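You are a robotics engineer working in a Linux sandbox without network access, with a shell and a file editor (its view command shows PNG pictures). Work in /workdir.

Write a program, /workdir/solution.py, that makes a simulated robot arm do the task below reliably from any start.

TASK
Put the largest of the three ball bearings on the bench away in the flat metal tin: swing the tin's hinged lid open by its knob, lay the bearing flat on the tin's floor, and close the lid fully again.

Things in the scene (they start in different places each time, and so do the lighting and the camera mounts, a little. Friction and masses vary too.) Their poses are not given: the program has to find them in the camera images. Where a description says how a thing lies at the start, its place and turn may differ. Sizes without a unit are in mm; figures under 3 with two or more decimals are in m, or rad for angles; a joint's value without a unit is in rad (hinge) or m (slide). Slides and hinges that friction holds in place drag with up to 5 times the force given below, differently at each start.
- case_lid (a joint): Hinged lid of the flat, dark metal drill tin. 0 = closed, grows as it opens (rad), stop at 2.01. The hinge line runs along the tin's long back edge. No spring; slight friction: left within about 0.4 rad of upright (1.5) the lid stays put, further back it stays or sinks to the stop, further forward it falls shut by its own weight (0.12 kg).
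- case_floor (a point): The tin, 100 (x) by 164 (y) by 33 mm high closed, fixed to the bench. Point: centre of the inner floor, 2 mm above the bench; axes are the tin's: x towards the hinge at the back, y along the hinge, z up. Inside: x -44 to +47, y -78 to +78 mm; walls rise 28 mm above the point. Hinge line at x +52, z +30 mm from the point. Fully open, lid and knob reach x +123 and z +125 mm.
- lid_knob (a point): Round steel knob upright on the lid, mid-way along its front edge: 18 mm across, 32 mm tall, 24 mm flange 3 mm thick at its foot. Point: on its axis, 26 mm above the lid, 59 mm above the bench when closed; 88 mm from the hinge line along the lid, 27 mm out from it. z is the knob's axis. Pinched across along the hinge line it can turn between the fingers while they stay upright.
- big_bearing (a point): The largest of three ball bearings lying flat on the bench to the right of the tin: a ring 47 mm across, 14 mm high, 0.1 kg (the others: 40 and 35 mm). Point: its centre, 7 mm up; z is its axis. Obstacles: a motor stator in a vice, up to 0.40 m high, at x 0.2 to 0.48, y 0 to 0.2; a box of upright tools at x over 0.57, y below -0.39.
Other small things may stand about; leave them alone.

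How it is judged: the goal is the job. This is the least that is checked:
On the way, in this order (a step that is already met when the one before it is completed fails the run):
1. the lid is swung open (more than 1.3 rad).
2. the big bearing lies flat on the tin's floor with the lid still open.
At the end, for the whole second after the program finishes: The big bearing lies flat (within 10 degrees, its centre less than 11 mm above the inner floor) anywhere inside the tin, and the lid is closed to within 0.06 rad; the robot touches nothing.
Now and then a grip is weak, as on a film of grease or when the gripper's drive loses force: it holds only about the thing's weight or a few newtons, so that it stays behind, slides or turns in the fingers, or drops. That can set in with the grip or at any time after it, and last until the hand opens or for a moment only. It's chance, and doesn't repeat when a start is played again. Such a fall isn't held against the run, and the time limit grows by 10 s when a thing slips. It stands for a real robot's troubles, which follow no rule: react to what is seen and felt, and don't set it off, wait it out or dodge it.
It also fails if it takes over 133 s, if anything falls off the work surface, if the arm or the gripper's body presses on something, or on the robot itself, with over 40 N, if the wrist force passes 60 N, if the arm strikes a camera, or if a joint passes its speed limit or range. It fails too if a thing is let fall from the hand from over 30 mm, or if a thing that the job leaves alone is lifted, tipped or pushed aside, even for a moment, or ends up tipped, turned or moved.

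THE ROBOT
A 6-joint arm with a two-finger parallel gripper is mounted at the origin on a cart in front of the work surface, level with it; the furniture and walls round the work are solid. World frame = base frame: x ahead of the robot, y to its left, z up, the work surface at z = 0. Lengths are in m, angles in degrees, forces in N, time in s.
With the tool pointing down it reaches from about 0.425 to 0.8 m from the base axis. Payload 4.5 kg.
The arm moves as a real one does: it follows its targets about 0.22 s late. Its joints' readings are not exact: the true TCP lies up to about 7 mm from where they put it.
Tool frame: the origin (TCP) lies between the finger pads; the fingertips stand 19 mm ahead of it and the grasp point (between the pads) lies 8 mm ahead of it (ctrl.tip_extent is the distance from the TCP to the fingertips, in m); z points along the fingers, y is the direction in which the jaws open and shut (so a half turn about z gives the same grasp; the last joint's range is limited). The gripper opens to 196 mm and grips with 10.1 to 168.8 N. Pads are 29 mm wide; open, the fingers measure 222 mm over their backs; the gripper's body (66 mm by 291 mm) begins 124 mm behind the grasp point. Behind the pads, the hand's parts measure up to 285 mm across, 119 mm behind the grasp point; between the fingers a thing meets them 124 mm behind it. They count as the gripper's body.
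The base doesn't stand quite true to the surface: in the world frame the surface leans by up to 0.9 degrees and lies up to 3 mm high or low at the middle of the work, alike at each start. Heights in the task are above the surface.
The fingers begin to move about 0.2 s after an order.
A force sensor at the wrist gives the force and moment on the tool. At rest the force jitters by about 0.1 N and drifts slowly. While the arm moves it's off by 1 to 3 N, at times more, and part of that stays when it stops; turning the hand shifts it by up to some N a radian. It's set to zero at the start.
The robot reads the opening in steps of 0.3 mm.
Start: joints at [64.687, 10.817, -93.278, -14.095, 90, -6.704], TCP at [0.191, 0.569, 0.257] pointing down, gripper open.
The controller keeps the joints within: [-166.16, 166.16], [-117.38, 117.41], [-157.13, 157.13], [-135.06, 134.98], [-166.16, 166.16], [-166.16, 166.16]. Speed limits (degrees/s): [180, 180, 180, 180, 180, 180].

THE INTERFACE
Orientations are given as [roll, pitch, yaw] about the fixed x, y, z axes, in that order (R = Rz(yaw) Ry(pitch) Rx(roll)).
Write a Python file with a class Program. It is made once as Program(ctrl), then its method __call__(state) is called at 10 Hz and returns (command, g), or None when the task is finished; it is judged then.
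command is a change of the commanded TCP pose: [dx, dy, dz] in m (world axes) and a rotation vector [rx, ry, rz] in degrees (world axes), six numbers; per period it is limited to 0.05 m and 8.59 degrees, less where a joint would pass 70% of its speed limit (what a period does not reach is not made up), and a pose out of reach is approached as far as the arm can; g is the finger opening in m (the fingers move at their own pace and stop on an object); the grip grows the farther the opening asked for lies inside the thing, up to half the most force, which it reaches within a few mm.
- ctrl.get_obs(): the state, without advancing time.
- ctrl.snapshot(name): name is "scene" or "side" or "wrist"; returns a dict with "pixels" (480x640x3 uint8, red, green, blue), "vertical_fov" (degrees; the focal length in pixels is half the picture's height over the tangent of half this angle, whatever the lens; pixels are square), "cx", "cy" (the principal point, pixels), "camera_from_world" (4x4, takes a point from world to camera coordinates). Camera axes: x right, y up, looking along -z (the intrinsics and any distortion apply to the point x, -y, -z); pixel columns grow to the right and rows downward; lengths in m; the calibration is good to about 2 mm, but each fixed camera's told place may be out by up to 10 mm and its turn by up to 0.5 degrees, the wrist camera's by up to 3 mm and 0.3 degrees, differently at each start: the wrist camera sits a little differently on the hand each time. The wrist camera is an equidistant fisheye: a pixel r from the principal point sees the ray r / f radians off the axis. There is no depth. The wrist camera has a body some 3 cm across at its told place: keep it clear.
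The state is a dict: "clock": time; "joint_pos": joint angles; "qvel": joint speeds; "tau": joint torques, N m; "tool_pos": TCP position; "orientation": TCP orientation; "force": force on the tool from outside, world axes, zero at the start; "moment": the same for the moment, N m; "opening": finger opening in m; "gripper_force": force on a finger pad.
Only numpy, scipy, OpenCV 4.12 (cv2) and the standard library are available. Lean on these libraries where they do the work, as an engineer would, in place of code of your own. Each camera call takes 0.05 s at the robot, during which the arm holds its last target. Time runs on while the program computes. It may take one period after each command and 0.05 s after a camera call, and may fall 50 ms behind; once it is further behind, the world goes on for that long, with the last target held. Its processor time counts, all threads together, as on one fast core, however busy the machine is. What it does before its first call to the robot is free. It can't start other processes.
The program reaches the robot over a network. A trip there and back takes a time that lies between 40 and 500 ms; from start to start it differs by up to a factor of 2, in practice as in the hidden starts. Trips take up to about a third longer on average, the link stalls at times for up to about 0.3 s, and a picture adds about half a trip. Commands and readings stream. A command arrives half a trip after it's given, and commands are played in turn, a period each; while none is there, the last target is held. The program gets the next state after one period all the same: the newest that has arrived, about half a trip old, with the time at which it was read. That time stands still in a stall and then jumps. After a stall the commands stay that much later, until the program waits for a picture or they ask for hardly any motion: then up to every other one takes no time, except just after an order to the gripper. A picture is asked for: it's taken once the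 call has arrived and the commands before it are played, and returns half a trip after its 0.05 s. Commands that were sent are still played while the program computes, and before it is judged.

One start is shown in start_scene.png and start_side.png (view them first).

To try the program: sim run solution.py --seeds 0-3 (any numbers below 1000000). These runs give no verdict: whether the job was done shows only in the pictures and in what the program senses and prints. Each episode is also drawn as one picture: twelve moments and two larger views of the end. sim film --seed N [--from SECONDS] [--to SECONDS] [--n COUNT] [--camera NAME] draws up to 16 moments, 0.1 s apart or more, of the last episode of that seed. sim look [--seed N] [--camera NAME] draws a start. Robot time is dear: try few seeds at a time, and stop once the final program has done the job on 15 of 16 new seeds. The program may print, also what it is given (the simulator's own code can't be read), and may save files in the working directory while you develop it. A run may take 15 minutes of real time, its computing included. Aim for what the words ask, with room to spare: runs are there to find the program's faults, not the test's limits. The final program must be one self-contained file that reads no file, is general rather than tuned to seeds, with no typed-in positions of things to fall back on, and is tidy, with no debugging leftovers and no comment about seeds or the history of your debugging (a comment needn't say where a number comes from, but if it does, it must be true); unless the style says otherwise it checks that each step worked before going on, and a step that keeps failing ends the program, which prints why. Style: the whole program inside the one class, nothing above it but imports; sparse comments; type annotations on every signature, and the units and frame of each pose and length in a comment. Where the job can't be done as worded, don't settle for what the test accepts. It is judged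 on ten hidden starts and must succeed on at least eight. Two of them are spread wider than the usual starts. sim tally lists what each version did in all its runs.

View /workdir/start_scene.png

View /workdir/start_side.png

```bash
cd /workdir; ls -la; sim --help; sim run --help; sim look --help; sim film --help; nproc; python3 -c "import numpy,scipy,cv2;print(numpy.__version__,scipy.__version__,cv2.__version__)"
```

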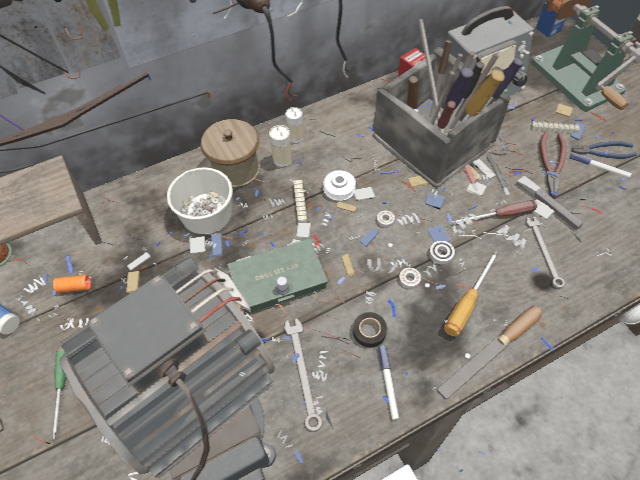

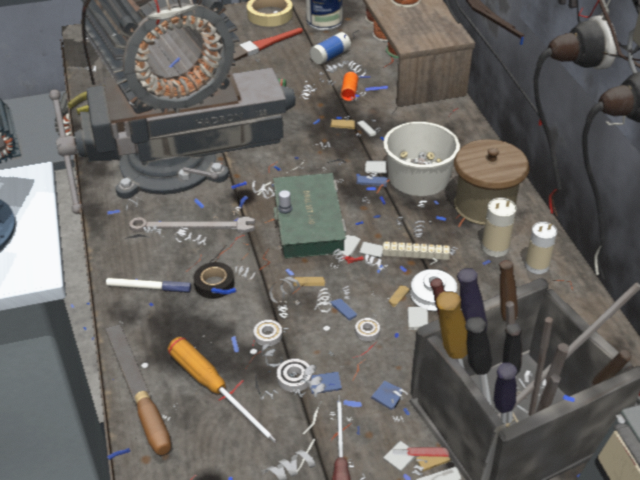

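```text
total 908
drwxr-xr-x  3 agent agent   4096 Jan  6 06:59 .
drwxr-xr-x 23 root  root    4096 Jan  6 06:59 ..
drwxr-xr-x  2 agent agent   4096 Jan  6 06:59 pics
-rw-r--r--  1 agent agent 463465 Jan  1  1970 start_scene.png
-rw-r--r--  1 agent agent 447823 Jan  1  1970 start_side.png
usage: sim [-h] {run,look,film,tally} ...

positional arguments:
  {run,look,film,tally}

options:
  -h, --help            show this help message and exit
usage: sim run [-h] [--seeds SEEDS] [--film] program

positional arguments:
  program

options:
  -h, --help     show this help message and exit
  --seeds SEEDS
  --film
usage: sim look [-h] [--seed SEED] [--camera CAMERA]

options:
  -h, --help       show this help message and exit
  --seed SEED
  --camera CAMERA
usage: sim film [-h] [--seed SEED] [--from START] [--to STOP] [--n N]
                [--camera CAMERA]

options:
  -h, --help       show this help message and exit
  --seed SEED
  --from START
  --to STOP
  --n N
  --camera CAMERA
4
2.3.5 1.16.1 4.12.0
```

```bash
cd /workdir; for s in 0 1 2 3; do sim look --seed $s; done; sim look --seed 0 --camera wrist; ls pics; sim tally
```

```text
picture: /workdir/pics/look_1.png
picture: /workdir/pics/look_2.png
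picture: /workdir/pics/look_3.png
picture: /workdir/pics/look_4.png
picture: /workdir/pics/look_5.png
look_1.png
look_2.png
look_3.png
look_4.png
look_5.png
no runs yet
```

View /workdir/pics/look_1.png

View /workdir/pics/look_2.png

View /workdir/pics/look_3.png

View /workdir/pics/look_5.png

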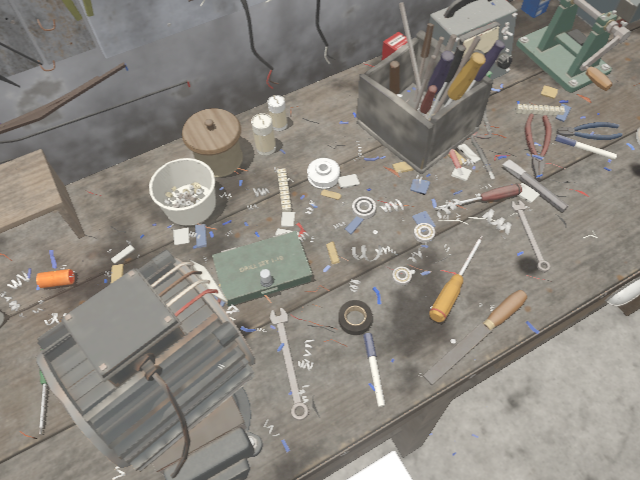

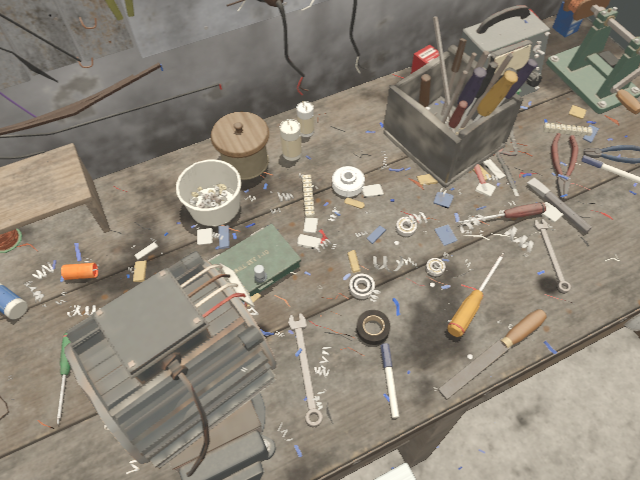

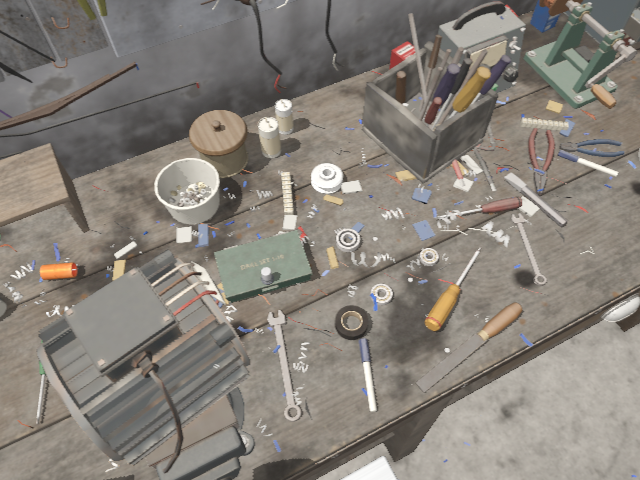

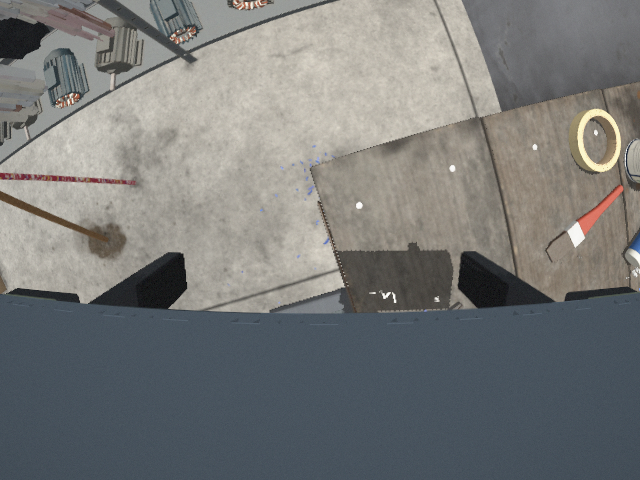

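```bash
cd /workdir; mkdir -p d; cat > dump.py <<'E'
import numpy as np, pickle, time, os
class Program:
    def __init__(s, ctrl):
        s.c=ctrl
        print([a for a in dir(ctrl) if not a.startswith('_')], ctrl.tip_extent)
    def __call__(s, st):
        np.set_printoptions(precision=4,suppress=True)
        print(st)
        out={'st':st}
        for n in ['scene','side','wrist']:
            p=s.c.snapshot(n); out[n]=p
            print(n,{k:v for k,v in p.items() if k!='pixels'}); print(np.linalg.inv(p['camera_from_world'])); print(s.c.get_obs()['clock'])
        pickle.dump(out,open('/workdir/d/dump_%d.pkl'%(time.time()*1000),'wb'))
        return None
E
sim run dump.py --seeds 0-1; ls d
```

```text
seed 0: ran (2.43 s)
  peaks (forces smoothed over 0.04 s; joint_speed as a share of its limit): {'wrist_N': 0.03, 'joint_speed': 0.0}
  printed:
    ['PlanningError', 'get_obs', 'snapshot', 'tip_extent'] 0.019
    {'clock': 0.0, 'joint_pos': array([ 64.6865,  10.8448, -93.2787, -14.0728,  89.9998,  -6.7041]), 'qvel': array([ 0.0266, -0.016 , -0.0873,  0.0145, -0.0605, -0.0182]), 'tau': array([  0.3786, -37.063 ,  31.5   ,  -8.2472,   0.0555,   0.0026]), 'tool_pos': array([0.1914, 0.5685, 0.2571]), 'orientation': array([-179.9943,    0.0504,   71.3906]), 'force': array([0., 0., 0.]), 'moment': array([-0.0001, -0.0008,  0.0005]), 'gripper_force': 0.0, 'opening': 0.196603}
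    scene {'vertical_fov': 46.6767546507898, 'cx': 327.9249904665732, 'cy': 241.56324851832937, 'camera_from_world': array([[-0.5001, -0.8659, -0.0123,  0.0387],
           [ 0.7379, -0.4335,  0.5174, -0.504 ],
           [-0.4533,  0.2496,  0.8557, -0.7811],
           [ 0.    ,  0.    ,  0.    ,  1.    ]])}
    [[-0.5001  0.7379 -0.4533  0.0372]
     [-0.8659 -0.4335  0.2496  0.01  ]
     [-0.0123  0.5174  0.8557  0.9296]
     [ 0.      0.      0.      1.    ]]
    0.2833
    side {'vertical_fov': 29.87520804989251, 'cx': 322.0661066492474, 'cy': 236.48898921929194, 'camera_from_world': array([[ 0.9637, -0.2666, -0.0114, -0.5512],
           [ 0.1883,  0.6492,  0.737 ,  0.0085],
           [-0.1891, -0.7124,  0.6758, -1.4249],
           [ 0.    ,  0.    ,  0.    ,  1.    ]])}
    [[ 0.9637  0.1883 -0.1891  0.2601]
     [-0.2666  0.6492 -0.7124 -1.1675]
     [-0.0114  0.737   0.6758  0.9505]
     [ 0.      0.      0.      1.    ]]
    0.6417
    wrist {'vertical_fov': 65.70646984690485, 'cx': 322.4990565950878, 'cy': 235.82755090265988, 'camera_from_world': array([[ 0.9475, -0.3196, -0.0004, -0.0002],
           [ 0.3123,  0.9262, -0.211 , -0.5586],
           [ 0.0678,  0.1998,  0.9775, -0.6145],
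           [ 0.    ,  0.    ,  0.    ,  1.    ]])}
    [[ 0.9475  0.3123  0.0678  0.2163]
     [-0.3196  0.9262  0.1998  0.6401]
     [-0.0004 -0.211   0.9775  0.4828]
     [ 0.      0.      0.      1.    ]]
    1.025
seed 1: ran (3.3 s)
  peaks (forces smoothed over 0.04 s; joint_speed as a share of its limit): {'wrist_N': 0.03, 'joint_speed': 0.0}
  printed:
    ['PlanningError', 'get_obs', 'snapshot', 'tip_extent'] 0.019
    {'clock': 0.0, 'joint_pos': array([ 64.6867,  10.845 , -93.279 , -14.073 ,  89.9998,  -6.7035]), 'qvel': array([-0.0203,  0.017 , -0.0773,  0.0399,  0.0701,  0.041 ]), 'tau': array([  0.38  , -37.0715,  31.5032,  -8.2463,   0.0626,   0.0061]), 'tool_pos': array([0.1914, 0.5685, 0.2571]), 'orientation': array([-179.9942,    0.0507,   71.3902]), 'force': array([0., 0., 0.]), 'moment': array([0.0089, 0.0059, 0.0033]), 'gripper_force': 0.0, 'opening': 0.196603}
    scene {'vertical_fov': 46.6767546507898, 'cx': 327.9249904665732, 'cy': 241.56324851832937, 'camera_from_world': array([[-0.4433, -0.8964, -0.0007,  0.0516],
           [ 0.7599, -0.3763,  0.53  , -0.5228],
           [-0.4753,  0.2344,  0.848 , -0.7681],
           [ 0.    ,  0.    ,  0.    ,  1.    ]])}
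    [[-0.4433  0.7599 -0.4753  0.0551]
     [-0.8964 -0.3763  0.2344  0.0296]
     [-0.0007  0.53    0.848   0.9284]
     [ 0.      0.      0.      1.    ]]
    0.4333
    side {'vertical_fov': 29.87520804989251, 'cx': 322.0661066492474, 'cy': 236.48898921929194, 'camera_from_world': array([[ 0.9688, -0.2479,  0.0004, -0.5576],
           [ 0.1733,  0.6783,  0.7141,  0.0448],
           [-0.1773, -0.6917,  0.7   , -1.4371],
           [ 0.    ,  0.    ,  0.    ,  1.    ]])}
    [[ 0.9688  0.1733 -0.1773  0.2777]
     [-0.2479  0.6783 -0.6917 -1.1627]
     [ 0.0004  0.7141  0.7     0.9742]
     [ 0.      0.      0.      1.    ]]
    1.125
    wrist {'vertical_fov': 65.70646984690485, 'cx': 322.4990565950878, 'cy': 235.82755090265988, 'camera_from_world': array([[ 0.9475, -0.3196, -0.0004, -0.0002],
           [ 0.3123,  0.9262, -0.211 , -0.5586],
           [ 0.0678,  0.1998,  0.9775, -0.6145],
           [ 0.    ,  0.    ,  0.    ,  1.    ]])}
    [[ 0.9475  0.3123  0.0678  0.2163]
     [-0.3196  0.9262  0.1998  0.6401]
     [-0.0004 -0.211   0.9775  0.4828]
     [ 0.      0.      0.      1.    ]]
    1.775
2 run
dump_1799218821178.pkl
dump_1799218821457.pkl
```

```bash
cd /workdir; cat > util.py <<'E'
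import numpy as np, cv2, pickle, glob
def proj(p,P,fish=False):
    T=p['camera_from_world']; c=P@T[:3,:3].T+T[:3,3]
    x,y,z=c[...,0],-c[...,1],-c[...,2]
    f=240/np.tan(np.radians(p['vertical_fov'])/2)
    if fish:
        r=np.hypot(x,y)+1e-12; k=f*np.arctan2(r,z)/r
    else: k=f/z
    return np.stack([p['cx']+k*x,p['cy']+k*y],-1)
def ortho(p,z,x0,x1,y0,y1,res=0.001,fish=False,grid=True):
    xs=np.arange(x1,x0,-res); ys=np.arange(y1,y0,-res)
    X,Y=np.meshgrid(xs,ys,indexing='ij')
    uv=proj(p,np.stack([X,Y,X*0+z],-1),fish).astype(np.float32)
    im=cv2.remap(p['pixels'],uv[...,0],uv[...,1],cv2.INTER_CUBIC)[...,::-1].copy()
    if grid:
        for x in np.arange(np.ceil(x0*10)/10,x1,0.1):
            r=int((x1-x)/res); cv2.line(im,(0,r),(im.shape[1],r),(0,255,255),1); cv2.putText(im,'%.1f'%x,(0,r),0,0.5,(0,0,255))
        for y in np.arange(np.ceil(y0*10)/10,y1,0.1):
            r=int((y1-y)/res); cv2.line(im,(r,0),(r,im.shape[0]),(0,255,255),1); cv2.putText(im,'%.1f'%y,(r,12),0,0.5,(0,0,255))
    return im
E
python3 -c "
from util import *
rows=[]
for f in sorted(glob.glob('d/dump*')):
    d=pickle.load(open(f,'rb'))
    rows.append(np.hstack([ortho(d[n],0.01,0.25,0.85,-0.55,0.25) for n in ['scene','side']]))
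cv2.imwrite('o.png',np.vstack(rows))"
```

View /workdir/o.png

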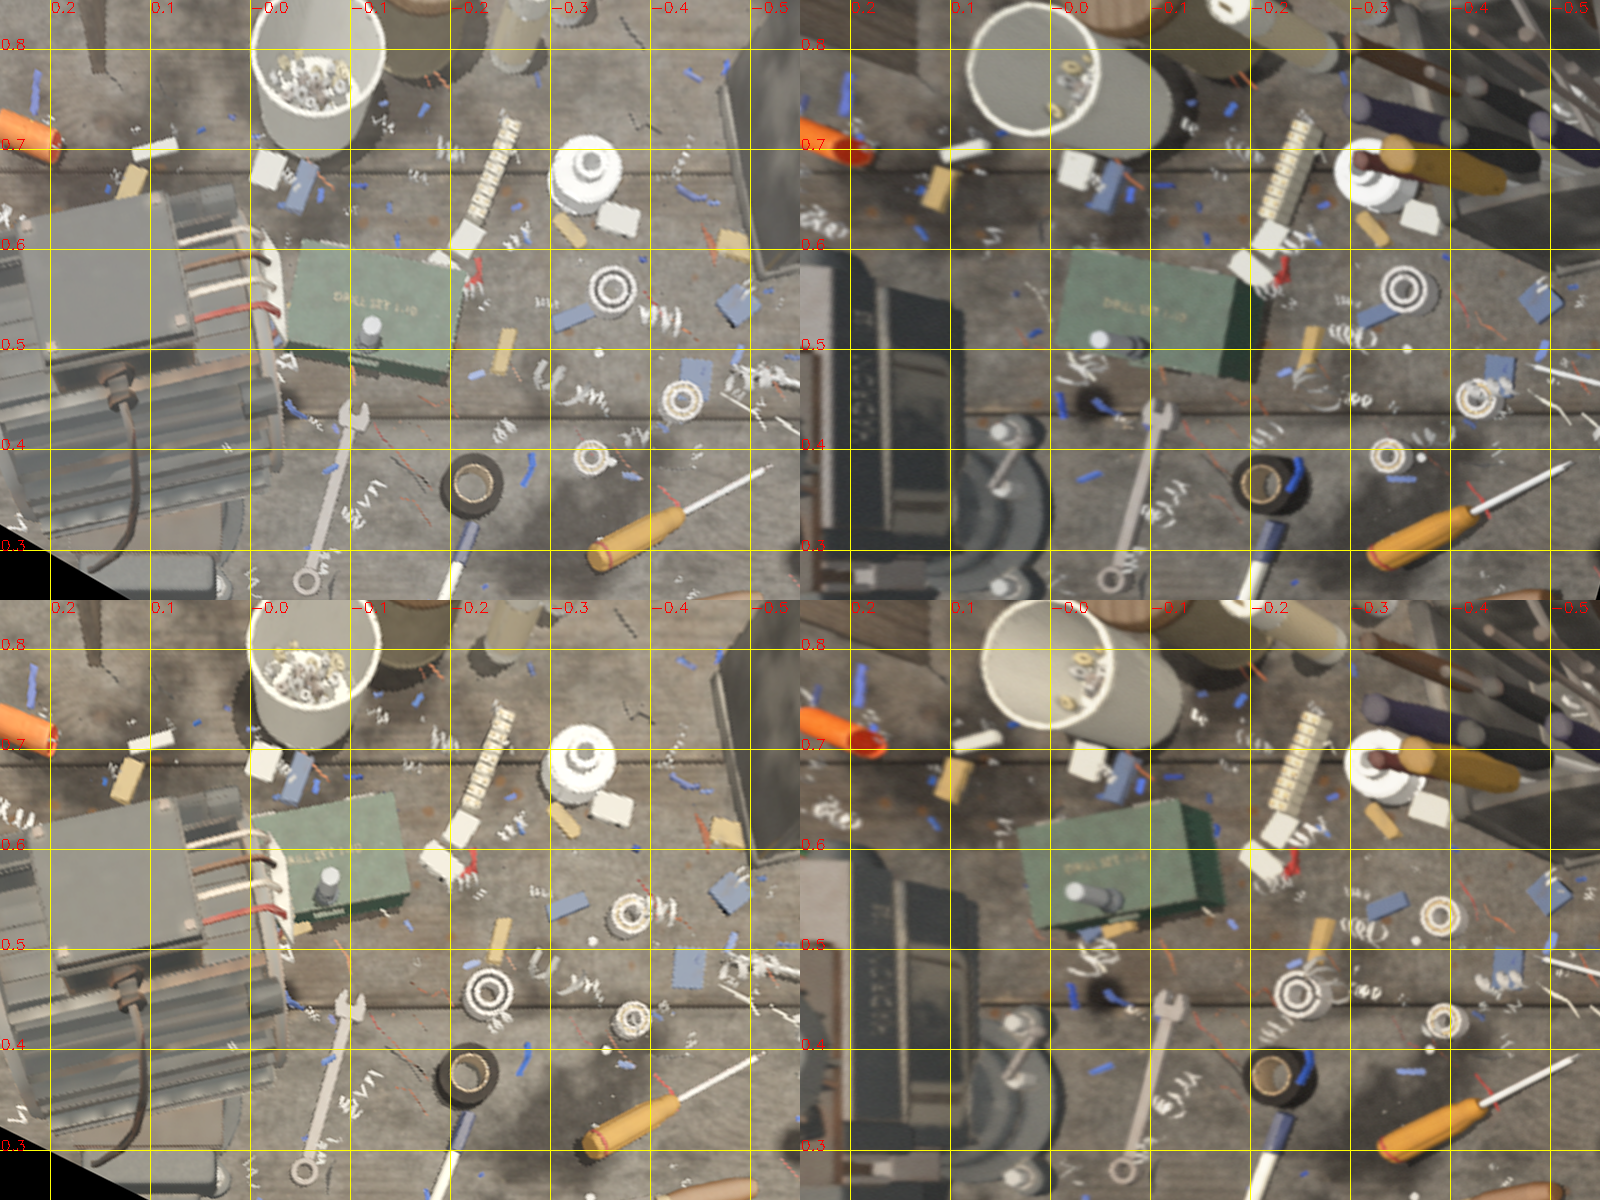

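```bash
cd /workdir; cat > ex1.py <<'E'
import numpy as np, pickle, time, os
from scipy.spatial.transform import Rotation as Ro
class Program:
    def __init__(s, ctrl):
        s.c=ctrl; s.gen=s.run(); s.g=0.196; s.log=[]; s.pics=[]; s.p=None
    def __call__(s, st):
        s.st=st
        if s.p is None:
            s.p=np.array(st['tool_pos']); s.R=Ro.from_euler('xyz',st['orientation'],degrees=True)
        s.log.append((dict(st),s.p.copy(),s.g))
        try: c=next(s.gen)
        except StopIteration:
            pickle.dump((s.log,s.pics),open('/workdir/d/ex1_%d.pkl'%(time.time()*1000),'wb')); return None
        return c,s.g
    def step(s,p,R):
        c=np.r_[p-s.p,(R*s.R.inv()).as_rotvec(degrees=True)]; s.p=np.array(p); s.R=R; return c
    def move(s,p,yaw=None,v=0.25):
        p=np.array(p,float); p0=s.p.copy(); R0=s.R
        R=R0 if yaw is None else Ro.from_euler('xyz',[180,0,yaw],degrees=True)
        rv=(R*R0.inv()).as_rotvec()
        n=int(np.ceil(max(np.linalg.norm(p-p0)/v,np.linalg.norm(rv)/0.8)*15))+1
        for i in range(1,n+1):
            t=i/n; t=t*t*(3-2*t); yield s.step(p0+t*(p-p0),Ro.from_rotvec(rv*t)*R0)
    def wait(s,n):
        for i in range(n): yield np.zeros(6)
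    def pic(s,names=('wrist',)):
        yield from s.wait(5)
        for n in names:
            p=s.c.snapshot(n); p['name']=n; p['st']=s.c.get_obs(); p['cmd']=s.p.copy(); s.pics.append(p)
        st=p['st']; print(st['clock'],s.p,st['tool_pos'],st['orientation'],st['joint_pos'],st['force'])
    def run(s):
        np.set_printoptions(precision=4,suppress=True,linewidth=200)
        yield from s.pic(('wrist','scene','side'))
        yield from s.move([0.25,0.56,0.45],50)
        yield from s.move([0.52,0.36,0.45],25)
        yield from s.pic()
        yield from s.move([0.60,0.1,0.45],0)
        yield from s.pic()
        yield from s.move([0.57,-0.15,0.45],0)
        yield from s.pic(('wrist','scene','side'))
        yield from s.move([0.56,-0.15,0.25],0)
        yield from s.pic()
        yield from s.move([0.56,-0.12,0.13],0)
        yield from s.pic(('wrist','scene','side'))
        s.g=0.06
        yield from s.wait(10)
        yield from s.pic()
        s.g=0.196
        yield from s.move([0.47,-0.30,0.2],0)
        yield from s.pic()
        yield from s.move([0.47,-0.30,0.10],0)
        yield from s.pic()
        s.g=0.0
        yield from s.move([0.46,-0.16,0.04],0)
        yield from s.pic()
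        f0=s.st['force'].copy()
        for i in range(80):
            yield s.step(s.p+[0,0,-0.0005],s.R)
            if s.st['force'][2]-f0[2]>5: break
        yield from s.wait(10)
        yield from s.pic()
        yield from s.move(s.p+[0,0,0.02],v=0.02)
        yield from s.wait(8)
E
sim run ex1.py --seeds 0-1
```

```text
seed 0: ran (30.68 s)
  peaks (forces smoothed over 0.04 s; joint_speed as a share of its limit): {'wrist_N': 50.12, 'joint_speed': 0.24}
  printed:
    1.5333 [0.1914 0.5685 0.2571] [0.1914 0.5685 0.2571] [-179.9942    0.0496   71.3906] [ 64.6868  10.845  -93.2777 -14.0728  90.      -6.7038] [0.0201 0.0138 0.0268]
    6.025 [0.52 0.36 0.45] [0.52   0.3602 0.4504] [179.9926  -0.0529  25.0091] [ 28.3557  19.0903 -45.9619  24.8954  89.9896   3.3466] [ 0.6642 -0.3001 -0.187 ]
    8.725 [0.6  0.1  0.45] [0.6    0.1002 0.4504] [179.992   -0.0521   0.0093] [  2.8731  14.5795 -52.1981  23.1708  89.9894   2.8639] [ 0.7401 -0.8752  0.1301]
    12.0417 [ 0.57 -0.15  0.45] [ 0.57   -0.1499  0.4504] [179.9951  -0.0507   0.0003] [-21.5647  11.2663 -56.4788  22.206   90.0141 -21.5649] [ 0.6724 -0.7246 -0.3812]
    14.3333 [ 0.56 -0.15  0.25] [ 0.5601 -0.1499  0.2506] [179.9892  -0.0639   0.0005] [-21.9304   8.032  -98.0007 -16.096   90.0138 -21.9309] [ 0.5936 -0.6604  0.1326]
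    16.8583 [ 0.56 -0.12  0.13] [ 0.5601 -0.1199  0.1304] [179.997   -0.0519  -0.0002] [ -19.1146   15.8658 -113.1059  -39.0217   90.0141  -19.1144] [ 0.8012 -0.5569 -0.0225]
    18.7667 [ 0.56 -0.12  0.13] [ 0.5601 -0.1199  0.1304] [179.9973  -0.0508   0.0003] [ -19.1145   15.8658 -113.1067  -39.0214   90.0141  -19.1148] [ 0.7278 -0.5736 -0.0844]
    21.0667 [ 0.47 -0.3   0.2 ] [ 0.4701 -0.2998  0.2003] [179.9991  -0.0447   0.0089] [ -39.7583    7.5848 -108.4521  -26.0718   90.0279  -39.7672] [ 0.9055 -0.6715 -0.0654]
    22.6667 [ 0.47 -0.3   0.1 ] [ 0.4701 -0.2999  0.1006] [179.9812  -0.0669   0.0014] [ -39.7696   17.3605 -118.3545  -45.7784   90.0284  -39.7709] [ 0.8632 -0.8245 -0.0032]
    24.7667 [ 0.46 -0.16  0.04] [ 0.4631 -0.1716  0.0477] [178.2891  -0.5542  -0.3401] [ -27.717    18.6369 -134.7422  -64.6581   88.7356  -27.3827] [ -6.812  -30.5472  32.0757]
    26.7583 [ 0.46   -0.16    0.0395] [ 0.4632 -0.1717  0.0475] [178.2636  -0.5855  -0.3406] [ -27.7159   18.6983 -134.7775  -64.7943   88.7273  -27.3811] [-12.1408 -27.9363  40.2041]
seed 1: stopped at 35.05 s: the force at the wrist passed 60 N (35.05 s)
  peaks (forces smoothed over 0.04 s; joint_speed as a share of its limit): {'wrist_N': 60.71, 'joint_speed': 0.25}
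  printed:
    2.3 [0.1914 0.5685 0.2571] [0.1914 0.5685 0.2571] [-179.9944    0.0492   71.3898] [ 64.6863  10.8448 -93.2777 -14.0729  89.9998  -6.7035] [0.085  0.031  0.0345]
    7.0833 [0.52 0.36 0.45] [0.52   0.3602 0.4504] [179.9934  -0.0521  25.0056] [ 28.3517  19.0929 -45.9592  24.8963  89.9903   3.3461] [-0.1912  0.2847  0.2073]
    10.075 [0.6  0.1  0.45] [0.6    0.1002 0.4504] [179.9929  -0.052    0.0065] [  2.8696  14.5807 -52.1962  23.1714  89.9903   2.8632] [-0.9221  0.3275  0.2528]
    14.275 [ 0.57 -0.15  0.45] [ 0.5701 -0.1499  0.4504] [179.9944  -0.0502   0.0006] [-21.5646  11.2672 -56.4775  22.2066  90.0132 -21.5652] [-0.9903  0.537   0.4366]
    16.8417 [ 0.56 -0.15  0.25] [ 0.5601 -0.1499  0.2505] [179.9904  -0.0595   0.0006] [-21.9303   8.0354 -98.0064 -16.1005  90.0133 -21.9309] [-0.9737  0.1266  0.1714]
    20.2667 [ 0.56 -0.12  0.13] [ 0.5601 -0.1198  0.1304] [-179.9961   -0.0542    0.0005] [ -19.1144   15.8657 -113.1058  -39.0215   90.0214  -19.1149] [-0.7512 -0.1586 -0.0021]
    22.4667 [ 0.56 -0.12  0.13] [ 0.5601 -0.1198  0.1304] [-179.9959   -0.0542   -0.0001] [ -19.1146   15.8655 -113.1056  -39.0209   90.0216  -19.1145] [-0.7959 -0.2706  0.1894]
    25.05 [ 0.47 -0.3   0.2 ] [ 0.47   -0.2999  0.2003] [179.9854  -0.0371   0.0066] [ -39.764     7.5841 -108.4481  -26.07     90.0125  -39.7705] [-0.569   0.3251 -0.0013]
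    26.95 [ 0.47 -0.3   0.1 ] [ 0.4701 -0.2999  0.1005] [179.9889  -0.0629   0.0004] [ -39.7707   17.371  -118.3618  -45.7883   90.0317  -39.7711] [-0.736   0.0085  0.1843]
    29.225 [ 0.46 -0.16  0.04] [ 0.4601 -0.1599  0.0404] [-179.9968   -0.0618   -0.0047] [ -27.4531   18.945  -135.1161  -64.1144   90.0313  -27.4483] [-0.6338  0.482  -0.2113]
seed 0 drawn, picture: /workdir/pics/film_4_0.png
seed 1 drawn, picture: /workdir/pics/film_4_1.png
2 run
```

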